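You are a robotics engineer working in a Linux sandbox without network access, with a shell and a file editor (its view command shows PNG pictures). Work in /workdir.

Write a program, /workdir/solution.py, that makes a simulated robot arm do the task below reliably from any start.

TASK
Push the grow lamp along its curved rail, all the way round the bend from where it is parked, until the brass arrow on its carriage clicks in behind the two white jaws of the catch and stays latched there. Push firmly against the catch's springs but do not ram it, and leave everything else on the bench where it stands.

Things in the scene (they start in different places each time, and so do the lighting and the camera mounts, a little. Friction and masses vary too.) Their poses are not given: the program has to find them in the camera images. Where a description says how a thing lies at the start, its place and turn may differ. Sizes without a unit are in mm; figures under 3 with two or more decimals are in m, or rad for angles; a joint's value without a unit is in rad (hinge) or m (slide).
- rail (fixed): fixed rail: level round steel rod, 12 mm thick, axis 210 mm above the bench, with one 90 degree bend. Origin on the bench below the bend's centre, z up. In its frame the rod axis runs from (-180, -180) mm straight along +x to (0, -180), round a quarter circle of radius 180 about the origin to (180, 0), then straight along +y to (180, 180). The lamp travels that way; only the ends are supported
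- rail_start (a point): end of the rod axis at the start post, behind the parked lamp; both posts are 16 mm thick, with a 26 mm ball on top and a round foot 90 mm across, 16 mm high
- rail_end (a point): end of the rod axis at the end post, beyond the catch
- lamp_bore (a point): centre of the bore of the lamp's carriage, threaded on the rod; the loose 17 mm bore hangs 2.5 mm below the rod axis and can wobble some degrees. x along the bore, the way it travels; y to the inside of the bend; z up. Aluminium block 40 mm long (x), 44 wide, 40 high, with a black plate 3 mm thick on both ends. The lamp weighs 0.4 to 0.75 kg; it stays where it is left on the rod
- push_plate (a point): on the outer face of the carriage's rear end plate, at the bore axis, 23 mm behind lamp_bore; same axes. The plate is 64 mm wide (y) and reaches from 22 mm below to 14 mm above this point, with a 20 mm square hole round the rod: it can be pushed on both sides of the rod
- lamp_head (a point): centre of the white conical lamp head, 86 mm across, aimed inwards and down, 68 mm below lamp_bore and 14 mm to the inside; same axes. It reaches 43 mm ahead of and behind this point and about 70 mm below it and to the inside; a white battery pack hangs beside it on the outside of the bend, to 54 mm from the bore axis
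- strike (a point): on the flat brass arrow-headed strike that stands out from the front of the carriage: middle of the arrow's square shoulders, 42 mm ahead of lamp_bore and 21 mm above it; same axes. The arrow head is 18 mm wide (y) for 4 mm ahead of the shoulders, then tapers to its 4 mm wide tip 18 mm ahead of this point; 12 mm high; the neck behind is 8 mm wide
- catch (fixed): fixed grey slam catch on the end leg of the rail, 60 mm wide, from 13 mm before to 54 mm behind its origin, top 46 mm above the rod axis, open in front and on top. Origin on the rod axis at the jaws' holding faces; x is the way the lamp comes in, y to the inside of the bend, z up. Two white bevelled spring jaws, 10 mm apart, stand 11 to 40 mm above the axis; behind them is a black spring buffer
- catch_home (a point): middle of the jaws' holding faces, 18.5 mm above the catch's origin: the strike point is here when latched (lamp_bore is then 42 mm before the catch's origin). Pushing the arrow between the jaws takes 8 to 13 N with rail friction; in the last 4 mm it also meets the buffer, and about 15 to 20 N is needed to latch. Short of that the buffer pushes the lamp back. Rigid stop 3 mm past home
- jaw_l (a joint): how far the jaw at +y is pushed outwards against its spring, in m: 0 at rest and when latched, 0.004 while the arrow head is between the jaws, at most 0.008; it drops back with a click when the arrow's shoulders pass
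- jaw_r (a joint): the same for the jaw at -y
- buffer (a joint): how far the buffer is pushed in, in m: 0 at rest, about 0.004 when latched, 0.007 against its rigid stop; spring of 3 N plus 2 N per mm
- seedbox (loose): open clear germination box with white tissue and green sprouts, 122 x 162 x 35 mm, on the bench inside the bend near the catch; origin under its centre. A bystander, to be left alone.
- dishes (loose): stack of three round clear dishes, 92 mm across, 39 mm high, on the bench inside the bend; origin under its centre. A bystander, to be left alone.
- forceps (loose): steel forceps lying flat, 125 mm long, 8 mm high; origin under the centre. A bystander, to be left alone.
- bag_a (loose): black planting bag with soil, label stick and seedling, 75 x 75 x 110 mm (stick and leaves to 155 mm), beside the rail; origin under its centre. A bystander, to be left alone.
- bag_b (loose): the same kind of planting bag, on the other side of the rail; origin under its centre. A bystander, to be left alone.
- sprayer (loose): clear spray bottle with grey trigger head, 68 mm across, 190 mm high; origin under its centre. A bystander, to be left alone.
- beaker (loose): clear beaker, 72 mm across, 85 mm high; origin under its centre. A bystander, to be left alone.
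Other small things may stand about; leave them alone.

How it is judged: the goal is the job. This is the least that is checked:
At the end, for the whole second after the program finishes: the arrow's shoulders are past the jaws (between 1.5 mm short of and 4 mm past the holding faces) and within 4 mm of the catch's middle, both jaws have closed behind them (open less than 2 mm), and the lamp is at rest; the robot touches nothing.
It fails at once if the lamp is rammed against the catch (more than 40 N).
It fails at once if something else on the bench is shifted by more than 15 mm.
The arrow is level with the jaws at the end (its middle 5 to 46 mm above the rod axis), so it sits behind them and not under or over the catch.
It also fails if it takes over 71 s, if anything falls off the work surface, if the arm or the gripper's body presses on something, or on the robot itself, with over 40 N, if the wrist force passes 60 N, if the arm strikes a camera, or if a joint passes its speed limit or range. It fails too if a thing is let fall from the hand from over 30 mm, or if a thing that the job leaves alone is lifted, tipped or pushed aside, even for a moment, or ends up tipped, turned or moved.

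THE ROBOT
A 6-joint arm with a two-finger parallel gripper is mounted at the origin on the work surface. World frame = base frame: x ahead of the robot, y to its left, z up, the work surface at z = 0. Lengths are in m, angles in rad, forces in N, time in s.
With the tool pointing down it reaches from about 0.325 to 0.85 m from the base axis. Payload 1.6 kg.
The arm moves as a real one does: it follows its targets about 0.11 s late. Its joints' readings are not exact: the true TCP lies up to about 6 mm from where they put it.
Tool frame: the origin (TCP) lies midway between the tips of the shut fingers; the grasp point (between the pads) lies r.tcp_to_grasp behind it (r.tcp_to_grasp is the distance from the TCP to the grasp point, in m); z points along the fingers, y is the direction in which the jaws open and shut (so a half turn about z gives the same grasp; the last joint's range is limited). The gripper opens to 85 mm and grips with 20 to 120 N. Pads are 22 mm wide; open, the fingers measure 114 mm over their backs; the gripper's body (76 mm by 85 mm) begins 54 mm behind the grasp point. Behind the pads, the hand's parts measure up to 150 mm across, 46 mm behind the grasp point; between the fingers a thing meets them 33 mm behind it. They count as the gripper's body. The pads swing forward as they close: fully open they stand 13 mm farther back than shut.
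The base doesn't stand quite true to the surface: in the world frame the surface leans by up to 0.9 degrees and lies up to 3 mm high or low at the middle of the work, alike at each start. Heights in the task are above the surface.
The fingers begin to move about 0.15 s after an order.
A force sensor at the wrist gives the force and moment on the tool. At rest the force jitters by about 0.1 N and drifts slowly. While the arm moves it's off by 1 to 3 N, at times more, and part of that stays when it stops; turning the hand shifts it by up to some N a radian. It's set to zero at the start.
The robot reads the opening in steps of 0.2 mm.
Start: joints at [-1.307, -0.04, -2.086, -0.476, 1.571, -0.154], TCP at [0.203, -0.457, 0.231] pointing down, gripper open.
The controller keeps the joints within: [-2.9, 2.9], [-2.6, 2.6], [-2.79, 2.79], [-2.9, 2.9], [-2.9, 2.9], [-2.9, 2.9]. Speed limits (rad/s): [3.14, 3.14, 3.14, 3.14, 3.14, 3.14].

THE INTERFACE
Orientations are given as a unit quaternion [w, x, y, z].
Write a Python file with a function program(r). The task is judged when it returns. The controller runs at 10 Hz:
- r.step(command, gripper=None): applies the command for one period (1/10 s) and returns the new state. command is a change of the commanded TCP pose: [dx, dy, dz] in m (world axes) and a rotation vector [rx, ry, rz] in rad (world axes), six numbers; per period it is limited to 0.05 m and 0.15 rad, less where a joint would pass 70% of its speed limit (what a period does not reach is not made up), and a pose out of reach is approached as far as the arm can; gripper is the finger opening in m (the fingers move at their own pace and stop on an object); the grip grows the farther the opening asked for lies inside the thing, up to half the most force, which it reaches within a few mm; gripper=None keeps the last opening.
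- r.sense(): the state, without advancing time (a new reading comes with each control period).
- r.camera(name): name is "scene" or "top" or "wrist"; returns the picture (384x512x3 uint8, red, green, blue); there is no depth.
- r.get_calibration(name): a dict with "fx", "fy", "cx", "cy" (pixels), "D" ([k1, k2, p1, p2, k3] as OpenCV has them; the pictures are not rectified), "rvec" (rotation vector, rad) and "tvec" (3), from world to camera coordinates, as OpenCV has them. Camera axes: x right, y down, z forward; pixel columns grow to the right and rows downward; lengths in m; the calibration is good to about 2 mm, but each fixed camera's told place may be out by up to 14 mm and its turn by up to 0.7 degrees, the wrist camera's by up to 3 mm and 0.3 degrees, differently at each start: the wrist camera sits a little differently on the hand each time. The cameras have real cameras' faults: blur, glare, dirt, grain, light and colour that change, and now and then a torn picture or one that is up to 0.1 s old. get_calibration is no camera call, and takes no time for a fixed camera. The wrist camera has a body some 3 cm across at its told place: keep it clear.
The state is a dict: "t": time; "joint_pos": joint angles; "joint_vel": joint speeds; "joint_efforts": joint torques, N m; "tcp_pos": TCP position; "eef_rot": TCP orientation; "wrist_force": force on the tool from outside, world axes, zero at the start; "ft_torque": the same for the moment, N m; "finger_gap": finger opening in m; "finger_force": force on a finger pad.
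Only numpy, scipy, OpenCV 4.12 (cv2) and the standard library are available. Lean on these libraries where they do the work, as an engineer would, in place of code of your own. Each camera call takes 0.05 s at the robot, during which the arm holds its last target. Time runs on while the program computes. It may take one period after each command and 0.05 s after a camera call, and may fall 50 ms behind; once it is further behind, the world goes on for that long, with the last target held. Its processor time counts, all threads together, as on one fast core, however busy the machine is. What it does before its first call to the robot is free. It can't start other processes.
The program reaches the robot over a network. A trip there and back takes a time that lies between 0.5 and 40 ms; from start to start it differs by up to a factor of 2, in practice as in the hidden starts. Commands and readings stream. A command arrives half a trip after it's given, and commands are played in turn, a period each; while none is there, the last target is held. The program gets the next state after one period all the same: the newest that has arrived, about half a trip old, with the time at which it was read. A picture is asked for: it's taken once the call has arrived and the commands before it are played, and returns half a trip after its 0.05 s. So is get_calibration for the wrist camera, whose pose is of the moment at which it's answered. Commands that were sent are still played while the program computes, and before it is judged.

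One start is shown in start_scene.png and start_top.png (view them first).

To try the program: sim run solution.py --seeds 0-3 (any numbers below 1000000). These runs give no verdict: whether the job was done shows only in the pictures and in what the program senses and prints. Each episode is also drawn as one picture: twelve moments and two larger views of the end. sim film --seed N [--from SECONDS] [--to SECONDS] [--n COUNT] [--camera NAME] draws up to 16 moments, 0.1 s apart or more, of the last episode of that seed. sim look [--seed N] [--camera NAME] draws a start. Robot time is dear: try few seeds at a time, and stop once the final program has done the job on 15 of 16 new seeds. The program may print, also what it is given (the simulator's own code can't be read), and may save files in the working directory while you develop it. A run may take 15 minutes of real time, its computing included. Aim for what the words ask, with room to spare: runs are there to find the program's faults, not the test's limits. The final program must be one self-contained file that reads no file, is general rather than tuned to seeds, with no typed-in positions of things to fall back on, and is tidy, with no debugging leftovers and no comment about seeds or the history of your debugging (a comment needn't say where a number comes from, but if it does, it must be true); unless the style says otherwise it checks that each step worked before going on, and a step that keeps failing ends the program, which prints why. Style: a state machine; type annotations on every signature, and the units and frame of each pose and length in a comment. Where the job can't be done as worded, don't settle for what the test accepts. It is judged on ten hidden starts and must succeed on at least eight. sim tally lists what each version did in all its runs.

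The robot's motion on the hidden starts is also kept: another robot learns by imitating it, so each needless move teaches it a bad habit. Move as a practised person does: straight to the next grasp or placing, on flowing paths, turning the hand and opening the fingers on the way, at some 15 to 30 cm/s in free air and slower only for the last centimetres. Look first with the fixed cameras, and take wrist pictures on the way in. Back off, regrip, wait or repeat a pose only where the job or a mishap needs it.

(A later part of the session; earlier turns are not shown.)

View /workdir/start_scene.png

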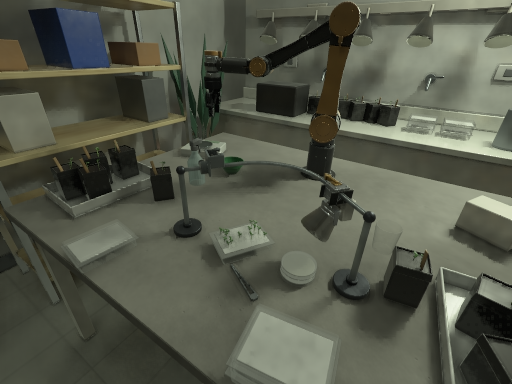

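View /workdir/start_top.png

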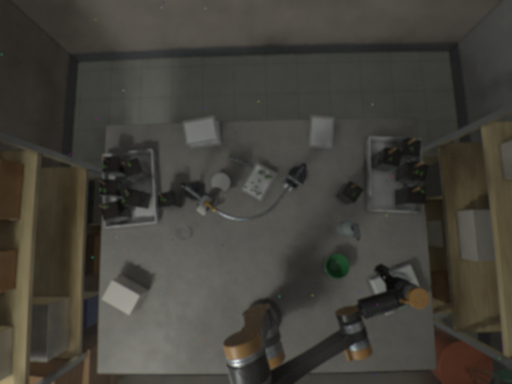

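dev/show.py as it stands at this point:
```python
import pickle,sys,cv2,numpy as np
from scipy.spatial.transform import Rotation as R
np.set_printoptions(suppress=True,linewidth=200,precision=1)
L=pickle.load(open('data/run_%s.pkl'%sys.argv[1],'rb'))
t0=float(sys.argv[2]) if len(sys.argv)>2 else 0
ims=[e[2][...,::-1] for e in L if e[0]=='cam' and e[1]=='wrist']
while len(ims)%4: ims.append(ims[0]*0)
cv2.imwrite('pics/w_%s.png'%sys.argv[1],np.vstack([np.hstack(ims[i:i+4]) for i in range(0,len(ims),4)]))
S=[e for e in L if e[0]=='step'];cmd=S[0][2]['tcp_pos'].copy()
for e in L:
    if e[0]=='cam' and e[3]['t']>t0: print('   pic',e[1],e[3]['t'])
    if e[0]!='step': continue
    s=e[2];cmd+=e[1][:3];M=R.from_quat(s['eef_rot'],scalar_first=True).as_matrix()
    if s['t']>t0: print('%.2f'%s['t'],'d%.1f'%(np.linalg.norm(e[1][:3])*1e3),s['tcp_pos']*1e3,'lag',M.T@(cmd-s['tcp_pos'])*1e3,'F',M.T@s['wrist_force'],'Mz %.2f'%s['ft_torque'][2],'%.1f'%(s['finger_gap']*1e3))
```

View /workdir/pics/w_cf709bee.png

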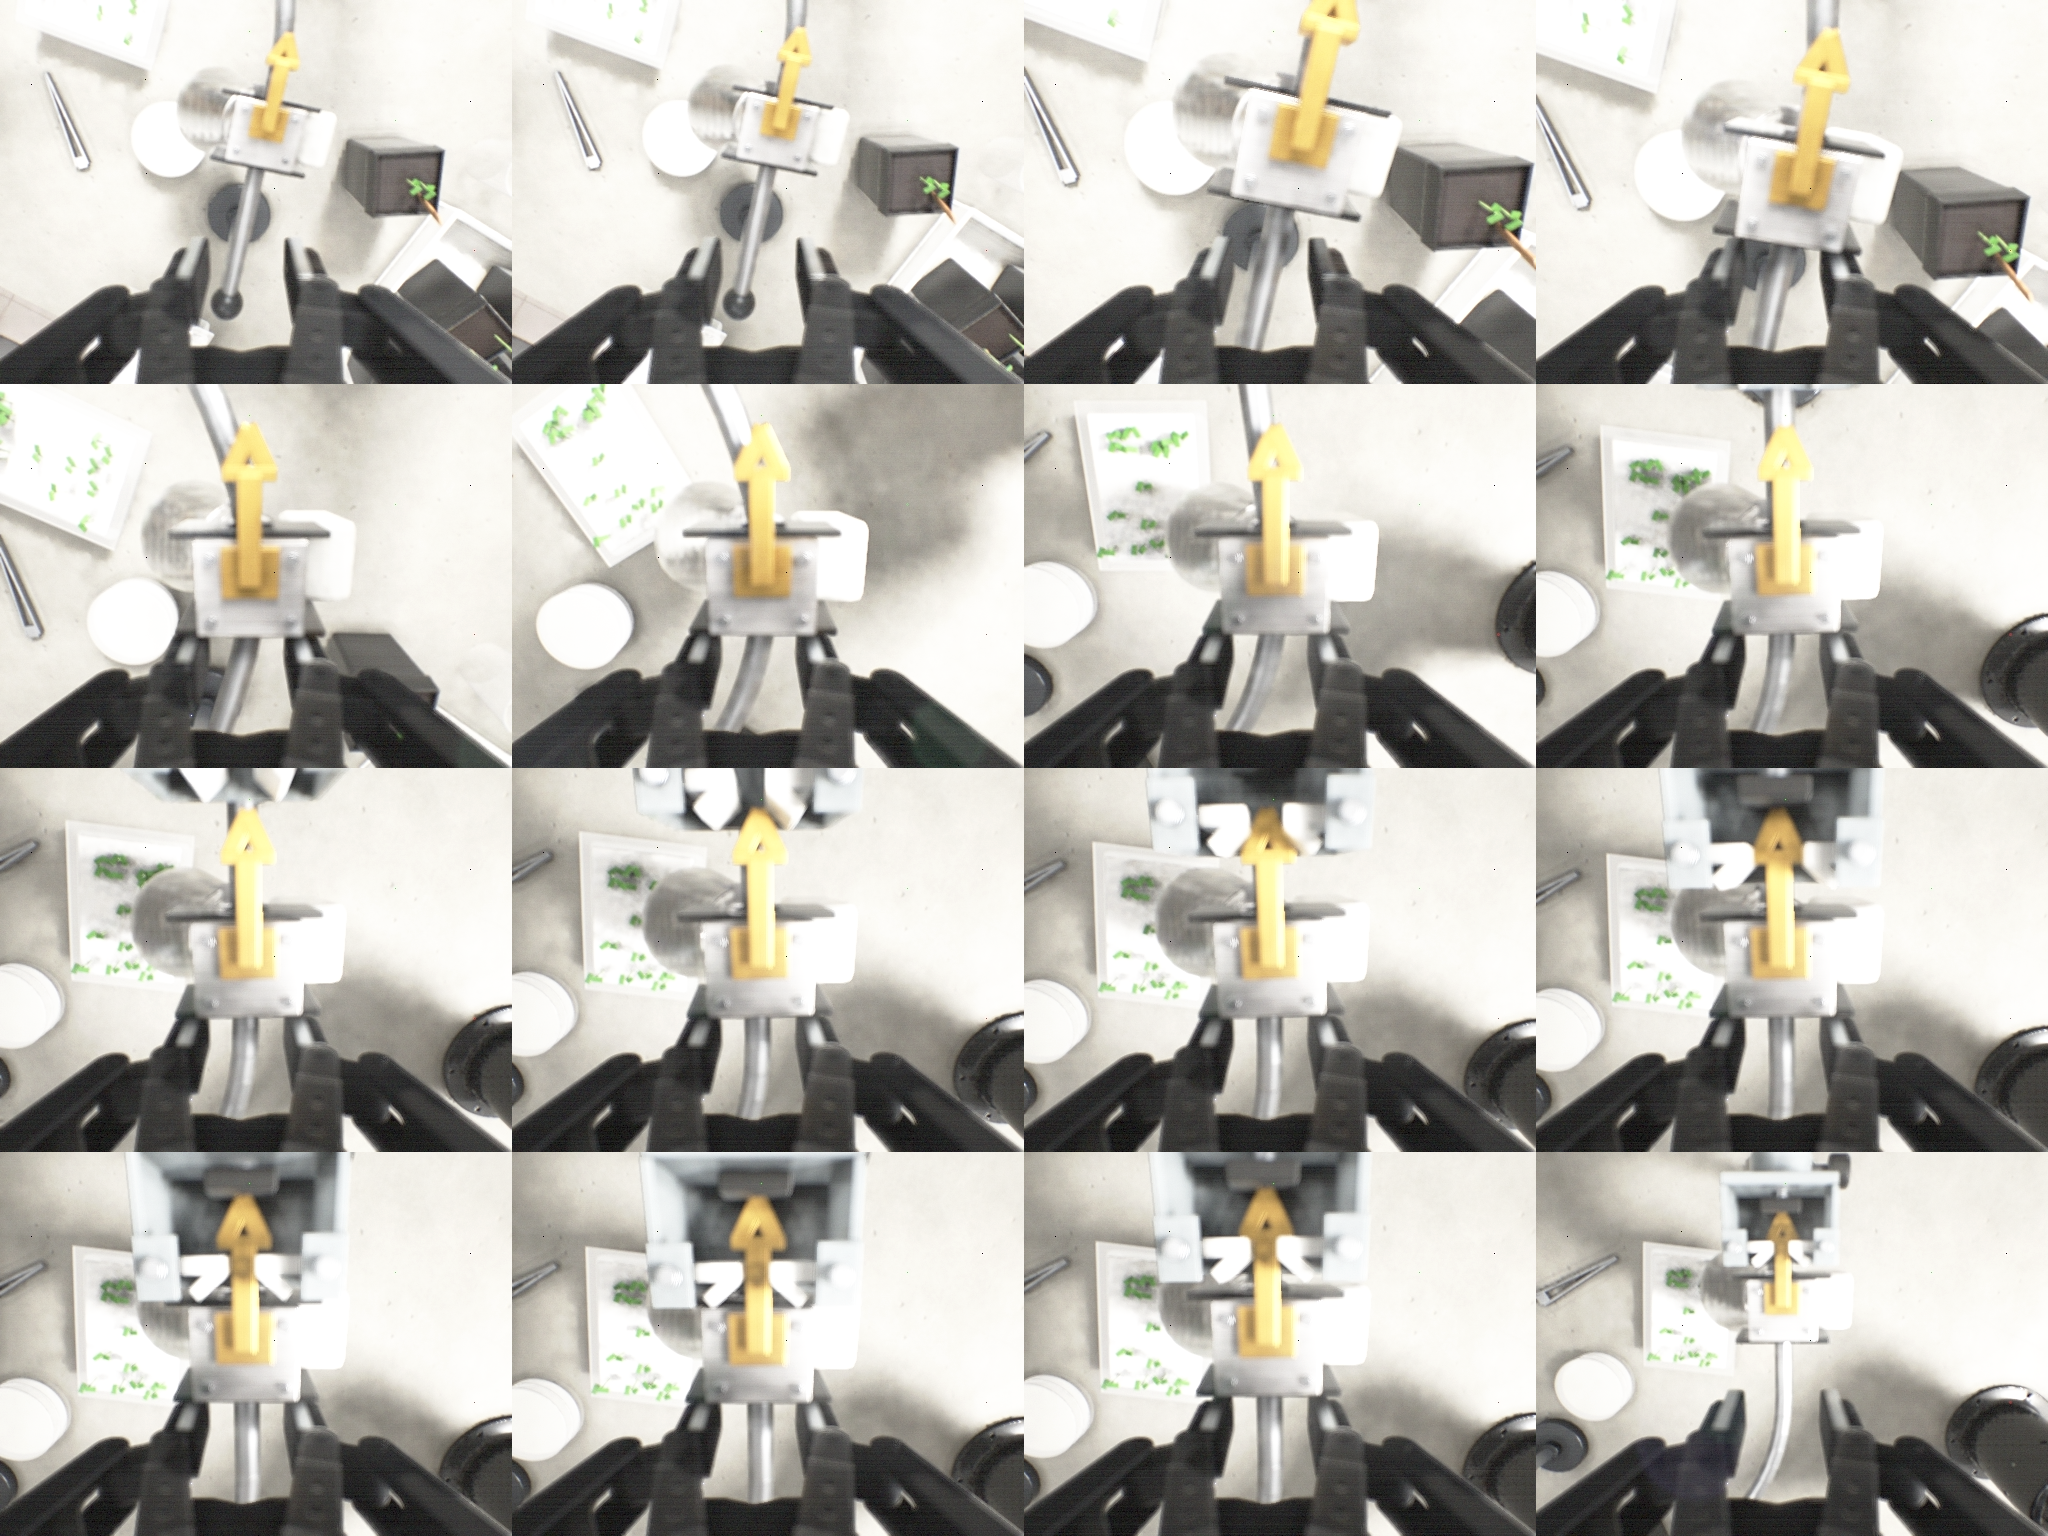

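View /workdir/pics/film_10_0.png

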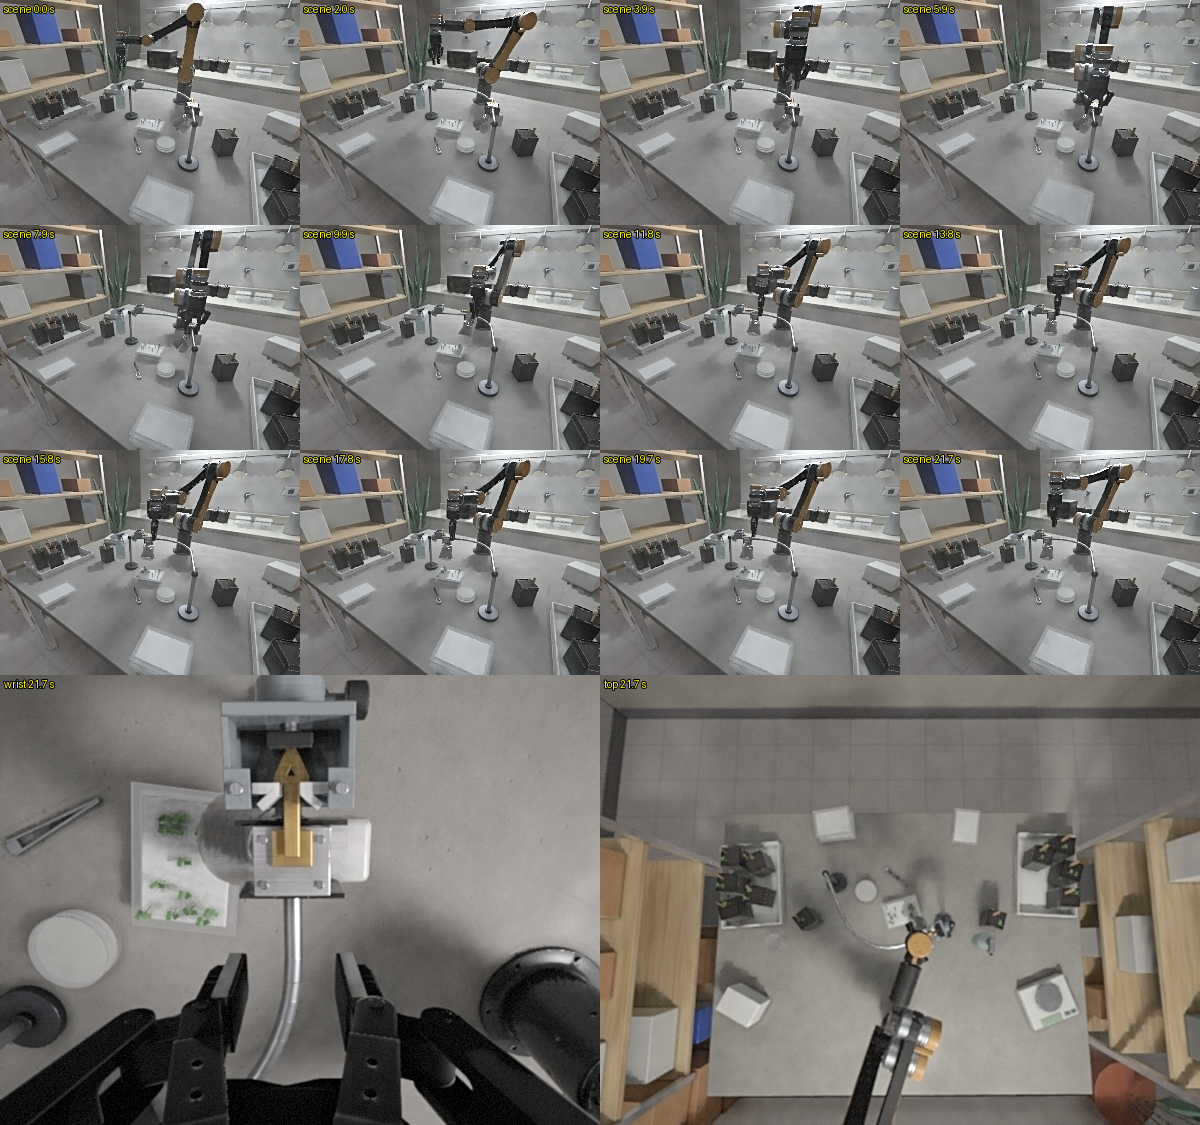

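View /workdir/pics/w_7cb49fd7.png

```bash
cd /workdir; sim film --seed 1 --from 17.3 --to 17.7 --n 1 --camera scene; sim film --help | head -3; python3 dev/show.py 7cb49fd7 5.5 | head -90
```

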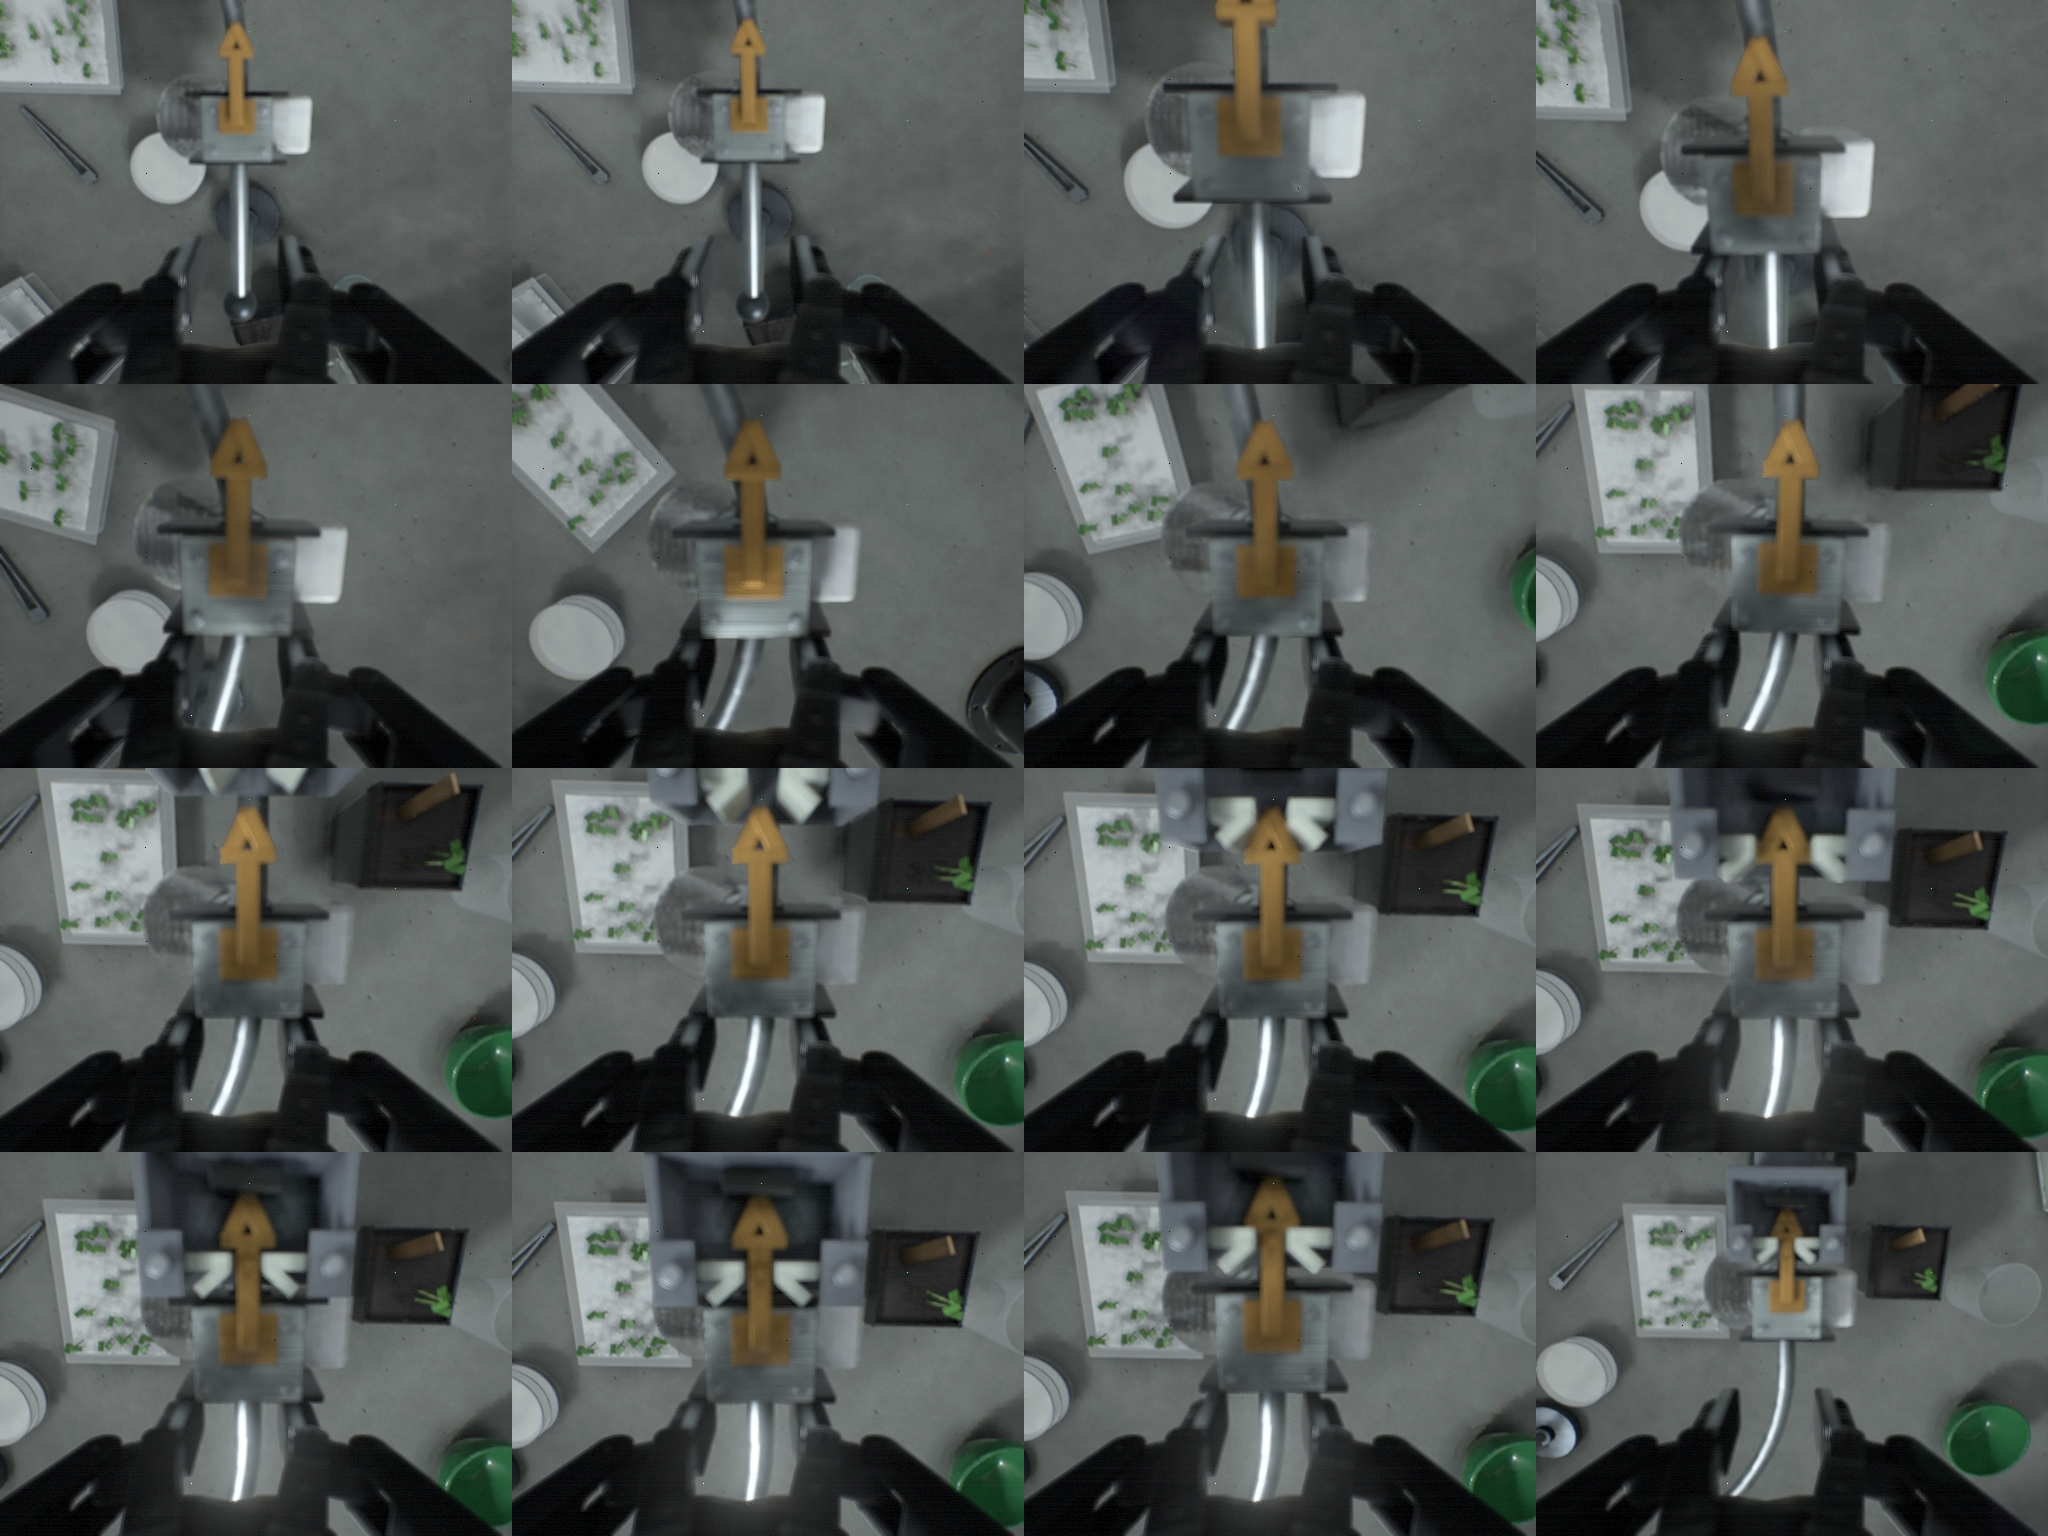

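```text
picture: /workdir/pics/part_0_1.png
usage: sim film [-h] [--seed SEED] [--from START] [--to STOP] [--n N]
                [--camera CAMERA]

5.53 d12.4 [448.2 168.6 241.5] lag [-0.9 -0.1 14.3] F [ 0.2  0.2 -0.9] Mz -0.01 38.0
5.62 d11.2 [448.1 168.6 229.3] lag [-0.9 -0.2 13.2] F [ 0.2  1.7 -0.1] Mz -0.02 38.0
5.72 d8.8 [448.  168.6 218. ] lag [-1.  -0.3 10.8] F [0.1 1.2 0.5] Mz -0.01 38.0
5.83 d5.7 [447.9 168.6 208.9] lag [-1.1 -0.4  7.4] F [0.5 1.1 0.5] Mz -0.01 38.0
5.92 d2.0 [447.9 168.5 202.9] lag [-1.1 -0.4  3.3] F [0.1 1.7 1. ] Mz -0.03 38.0
6.03 d0.0 [448.  168.6 200.2] lag [-1.  -0.3  0.7] F [0.7 0.9 0.4] Mz -0.01 38.0
6.12 d0.0 [448.2 168.7 199.9] lag [-0.9 -0.2  0.3] F [0.3 0.7 0. ] Mz -0.01 38.0
6.22 d0.0 [448.2 168.7 199.8] lag [-0.8 -0.2  0.3] F [ 0.2  0.8 -0.1] Mz -0.02 38.0
   pic wrist 6.2917
6.41 d0.3 [448.2 168.7 199.7] lag [-0.5 -0.2  0.2] F [ 0.6  1.1 -0.2] Mz -0.02 38.0
6.51 d1.0 [447.9 168.7 199.4] lag [ 0.4 -0.4 -0.1] F [ 0.4  0.4 -0.2] Mz -0.01 38.0
6.61 d1.7 [447.3 168.1 198.7] lag [ 1.3 -0.8 -0.8] F [0.1 0.8 0.4] Mz -0.00 38.0
6.71 d2.3 [446.8 166.6 198.9] lag [ 2.  -0.7 -0.6] F [ 1.   1.3 -0.8] Mz -0.01 38.0
6.81 d3.0 [446.  164.4 199.3] lag [ 2.7 -0.4 -0.3] F [-0.4  0.8  0.6] Mz -0.00 38.0
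6.91 d3.6 [445.1 161.7 199.6] lag [ 3.4 -0.2  0.1] F [0.5 1.2 0.4] Mz -0.01 38.0
7.01 d4.2 [443.7 158.3 199.8] lag [ 4.  -0.1  0.2] F [0.6 0.9 0.1] Mz -0.01 38.0
7.11 d4.8 [442.  154.4 199.8] lag [ 4.6 -0.1  0.2] F [-0.5  1.7 -0.4] Mz -0.01 38.0
7.21 d5.4 [439.9 150.  199.7] lag [ 5.2 -0.1  0.2] F [0.7 1.2 0.3] Mz -0.01 38.0
7.31 d6.0 [437.8 145.3 199.8] lag [ 6.  -0.2  0.3] F [-0.6  1.   0.7] Mz -0.02 38.0
   pic wrist 7.3667
7.48 d6.5 [434.8 138.6 199.8] lag [ 5.3 -0.2  0.2] F [-1.8  1.   0.3] Mz -0.00 38.0
7.58 d7.1 [432.5 133.8 199.7] lag [ 7.  -0.3  0.2] F [-1.1  1.2  0.5] Mz -0.02 38.0
7.68 d7.6 [429.7 127.5 199.6] lag [ 7.6 -0.3  0.1] F [0.1 0.5 0.3] Mz -0.01 38.0
7.78 d8.0 [426.6 120.7 199.6] lag [ 8.2 -0.3  0. ] F [0.2 0.9 0.3] Mz -0.01 38.0
7.88 d8.4 [423.5 113.4 199.6] lag [ 8.7 -0.1  0.1] F [-1.2  1.6  1. ] Mz -0.05 38.0
7.98 d8.8 [420.1 105.9 199.7] lag [9.2 0.2 0.2] F [-1.4  2.6 -1.3] Mz -0.06 38.0
8.08 d9.2 [416.5  97.9 199.8] lag [9.7 0.7 0.2] F [-1.3  2.5 -0.5] Mz -0.05 38.0
8.18 d9.5 [412.8  89.5 199.7] lag [10.   1.2  0.2] F [-1.5  2.1  0.4] Mz -0.07 38.0
8.28 d9.8 [408.9  80.9 199.7] lag [10.3  1.3  0.1] F [-1.8  3.  -0.6] Mz -0.06 38.0
8.38 d10.0 [405.4  71.8 199.6] lag [10.6  1.3  0.1] F [-1.5  2.1 -0.7] Mz -0.05 38.0
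   pic wrist 8.45
8.57 d10.3 [401.5  60.1 199.7] lag [8.6 1.  0.2] F [-6.2  2.4  0.5] Mz -0.08 38.0
8.67 d10.4 [399.3  52.2 199.5] lag [10.9  1.1 -0. ] F [-2.3  2.7  0.8] Mz -0.05 38.0
8.77 d10.5 [397.4  42.3 199.6] lag [11.4  1.2  0. ] F [-1.7  0.7  0.2] Mz -0.04 38.0
8.87 d10.6 [395.9  32.  199.6] lag [11.6  1.2  0.1] F [-0.9  2.5  0.2] Mz -0.06 38.0
8.97 d10.7 [394.8  21.4 199.5] lag [11.7  1.1 -0.1] F [-0.9  1.8  0.9] Mz -0.04 38.0
9.07 d10.7 [394.5  10.8 199.6] lag [11.8  1.1  0. ] F [-1.5  1.4  0.3] Mz -0.05 38.0
9.17 d10.6 [394.6   0.2 199.6] lag [11.9  0.9  0. ] F [-1.6  1.4  0.9] Mz -0.04 38.0
9.27 d10.5 [394.5 -10.1 198.9] lag [12.4  0.1 -0.7] F [-3.4  0.2 -1.5] Mz 0.03 38.0
9.37 d10.4 [395.8 -20.4 198.6] lag [12.6 -0.2 -0.9] F [-0.9  0.5 -1. ] Mz -0.00 38.0
9.47 d10.3 [397.7 -30.6 198.5] lag [12.7 -0.3 -1.1] F [-2.5  0.7 -0.1] Mz -0.03 38.0
   pic wrist 9.5333
9.65 d10.0 [400.8 -43.3 198.4] lag [ 9.9 -1.  -1.2] F [-1.3  1.1 -1.2] Mz -0.05 38.0
9.75 d9.8 [403.3 -50.4 198.2] lag [12.3 -0.6 -1.4] F [-2.6  1.4 -1.7] Mz -0.06 38.0
9.85 d9.5 [406.7 -59.3 198.2] lag [12.3 -0.6 -1.4] F [-1.6  1.1 -0.9] Mz -0.05 38.0
9.95 d9.2 [410.6 -68.  198.3] lag [12.1 -0.6 -1.3] F [-1.5  0.5  0.8] Mz -0.04 38.0
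10.05 d8.8 [414.6 -76.7 198.2] lag [11.6 -1.1 -1.4] F [-1.  -1.3 -0.7] Mz -0.02 38.0
10.15 d8.4 [419.  -84.5 198.2] lag [11.3 -1.3 -1.4] F [-1.2  0.3 -1. ] Mz -0.03 38.0
10.25 d8.0 [423.6 -91.7 198.2] lag [10.9 -1.4 -1.4] F [-1.1 -0.1 -0.1] Mz -0.02 38.0
10.35 d7.6 [428.2 -98.3 198.2] lag [10.5 -1.5 -1.4] F [-0.6  0.3  0. ] Mz -0.03 38.0
10.45 d7.1 [ 432.8 -104.8  198.2] lag [ 9.9 -1.9 -1.3] F [-1.3 -0.3 -0.6] Mz -0.02 38.0
10.55 d6.5 [ 437.4 -110.6  198.2] lag [ 9.3 -2.3 -1.3] F [-0.6  0.3  1.6] Mz -0.02 38.0
   pic wrist 10.6167
10.72 d6.0 [ 443.3 -116.6  198.5] lag [ 7.  -2.4 -1.1] F [-1.9  0.5  1.6] Mz -0.04 38.0
10.82 d5.4 [ 447.4 -119.6  198.9] lag [ 7.3 -1.4 -0.6] F [-2.7 -0.8  0.2] Mz -0.03 38.0
10.93 d4.8 [ 451.3 -123.5  199. ] lag [ 6.8 -1.7 -0.6] F [-0.7  0.3  0.7] Mz -0.02 38.0
11.03 d4.2 [ 455.  -126.7  199. ] lag [ 6.2 -1.7 -0.6] F [-1.8  0.4  0.7] Mz -0.02 38.0
11.12 d3.6 [ 458.9 -129.2  199.3] lag [ 5.2 -1.3 -0.3] F [-0.9 -0.4  1.2] Mz -0.02 38.0
11.22 d3.0 [ 462.2 -131.4  199.5] lag [ 4.2 -1.  -0.1] F [-1.5 -0.   0.6] Mz -0.03 38.0
11.32 d2.3 [ 465.  -133.2  199.6] lag [ 3.3 -0.9  0. ] F [-1.5 -0.8  0.4] Mz -0.02 38.0
11.43 d1.7 [ 467.1 -134.5  199.6] lag [ 2.5 -0.8  0. ] F [-0.9 -0.2  1.2] Mz -0.02 38.0
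11.53 d1.0 [ 468.6 -135.4  199.6] lag [ 1.7 -0.8  0.1] F [-0.8  0.2  1. ] Mz -0.02 38.0
11.62 d0.3 [ 469.6 -136.   199.7] lag [ 0.9 -0.9  0.1] F [-1.2  0.1  0.9] Mz -0.03 38.0
   pic wrist 11.6917
11.81 d1.0 [ 470.2 -136.4  199.7] lag [ 1.1 -0.8  0.1] F [-1.7  0.1  1. ] Mz -0.04 38.0
11.91 d1.0 [ 470.8 -136.8  199.7] lag [ 1.4 -0.7  0.1] F [-1.4 -0.2  0.4] Mz -0.03 38.0
12.01 d1.0 [ 471.7 -137.4  199.7] lag [ 1.4 -0.7  0.1] F [-0.5  0.2  0.7] Mz -0.02 38.0
12.11 d1.0 [ 472.5 -138.   199.7] lag [ 1.3 -0.7  0.1] F [-1.2  0.   0.9] Mz -0.03 38.0
12.21 d1.0 [ 473.3 -138.5  199.7] lag [ 1.4 -0.7  0.1] F [-1.3 -0.5  0.4] Mz -0.03 38.0
12.31 d1.0 [ 474.1 -139.1  199.6] lag [ 1.4 -0.7  0.1] F [-1.2 -0.4  0.5] Mz -0.02 38.0
12.41 d1.0 [ 475.  -139.6  199.7] lag [ 1.4 -0.7  0.1] F [-1.4  0.   0.2] Mz -0.03 38.0
12.51 d1.0 [ 475.8 -140.2  199.7] lag [ 1.4 -0.7  0.1] F [-1.6 -0.5 -0.2] Mz -0.02 38.0
12.61 d1.0 [ 476.7 -140.7  199.7] lag [ 1.4 -0.6  0.1] F [-1.5 -1.   0.3] Mz -0.02 38.0
12.71 d1.0 [ 477.5 -141.2  199.7] lag [ 1.4 -0.6  0.1] F [-1.3 -0.7 -0.1] Mz -0.01 38.0
   pic wrist 12.775
12.88 d1.0 [ 478.6 -141.7  199.7] lag [ 1.2 -0.5  0.1] F [-1.2 -0.8  0.7] Mz -0.01 38.0
12.98 d1.0 [ 479.3 -142.1  199.7] lag [ 1.4 -0.4  0.1] F [-0.7 -0.6  0.9] Mz -0.01 38.0
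13.08 d1.0 [ 480.2 -142.5  199.7] lag [ 1.4 -0.3  0.1] F [-1.4 -1.1  0.9] Mz -0.01 38.0
13.18 d1.0 [ 481.  -142.9  199.7] lag [ 1.4 -0.2  0.1] F [-1.3 -0.9  0.8] Mz -0.01 38.0
13.28 d1.0 [ 482.  -143.3  199.7] lag [ 1.4 -0.1  0.1] F [-1.  -1.5  0.9] Mz -0.01 38.0
13.38 d1.0 [ 482.8 -143.8  199.7] lag [ 1.4 -0.1  0.2] F [-1.2 -1.5  0.9] Mz 0.02 38.0
13.48 d1.0 [ 483.8 -144.2  199.8] lag [1.3 0.  0.2] F [-1.1 -1.   0.7] Mz 0.01 38.0
13.58 d1.0 [ 484.8 -144.6  199.8] lag [1.3 0.1 0.2] F [-1.5 -0.8  1. ] Mz 0.01 38.0
13.68 d1.0 [ 485.7 -145.3  199.9] lag [ 1.2 -0.   0.3] F [-0.8 -1.8  0.6] Mz 0.03 38.0
13.78 d1.0 [ 486.4 -146.1  199.9] lag [ 1.2 -0.3  0.4] F [-1.1 -1.7  0.7] Mz 0.04 38.0
   pic wrist 13.85
13.97 d1.0 [ 487.4 -146.9  199.9] lag [ 0.9 -0.6  0.4] F [-1.7 -2.   0.7] Mz 0.04 38.0
14.07 d1.0 [ 488.1 -147.4  199.9] lag [ 1.2 -0.7  0.3] F [-1.3 -1.5  0. ] Mz 0.03 38.0
14.17 d1.0 [ 488.9 -147.9  199.9] lag [ 1.2 -0.8  0.3] F [-1.  -1.8 -0.7] Mz 0.03 38.0
14.27 d1.0 [ 489.7 -148.4  199.9] lag [ 1.2 -0.8  0.3] F [-1.2 -1.5 -0.3] Mz 0.03 38.0
```

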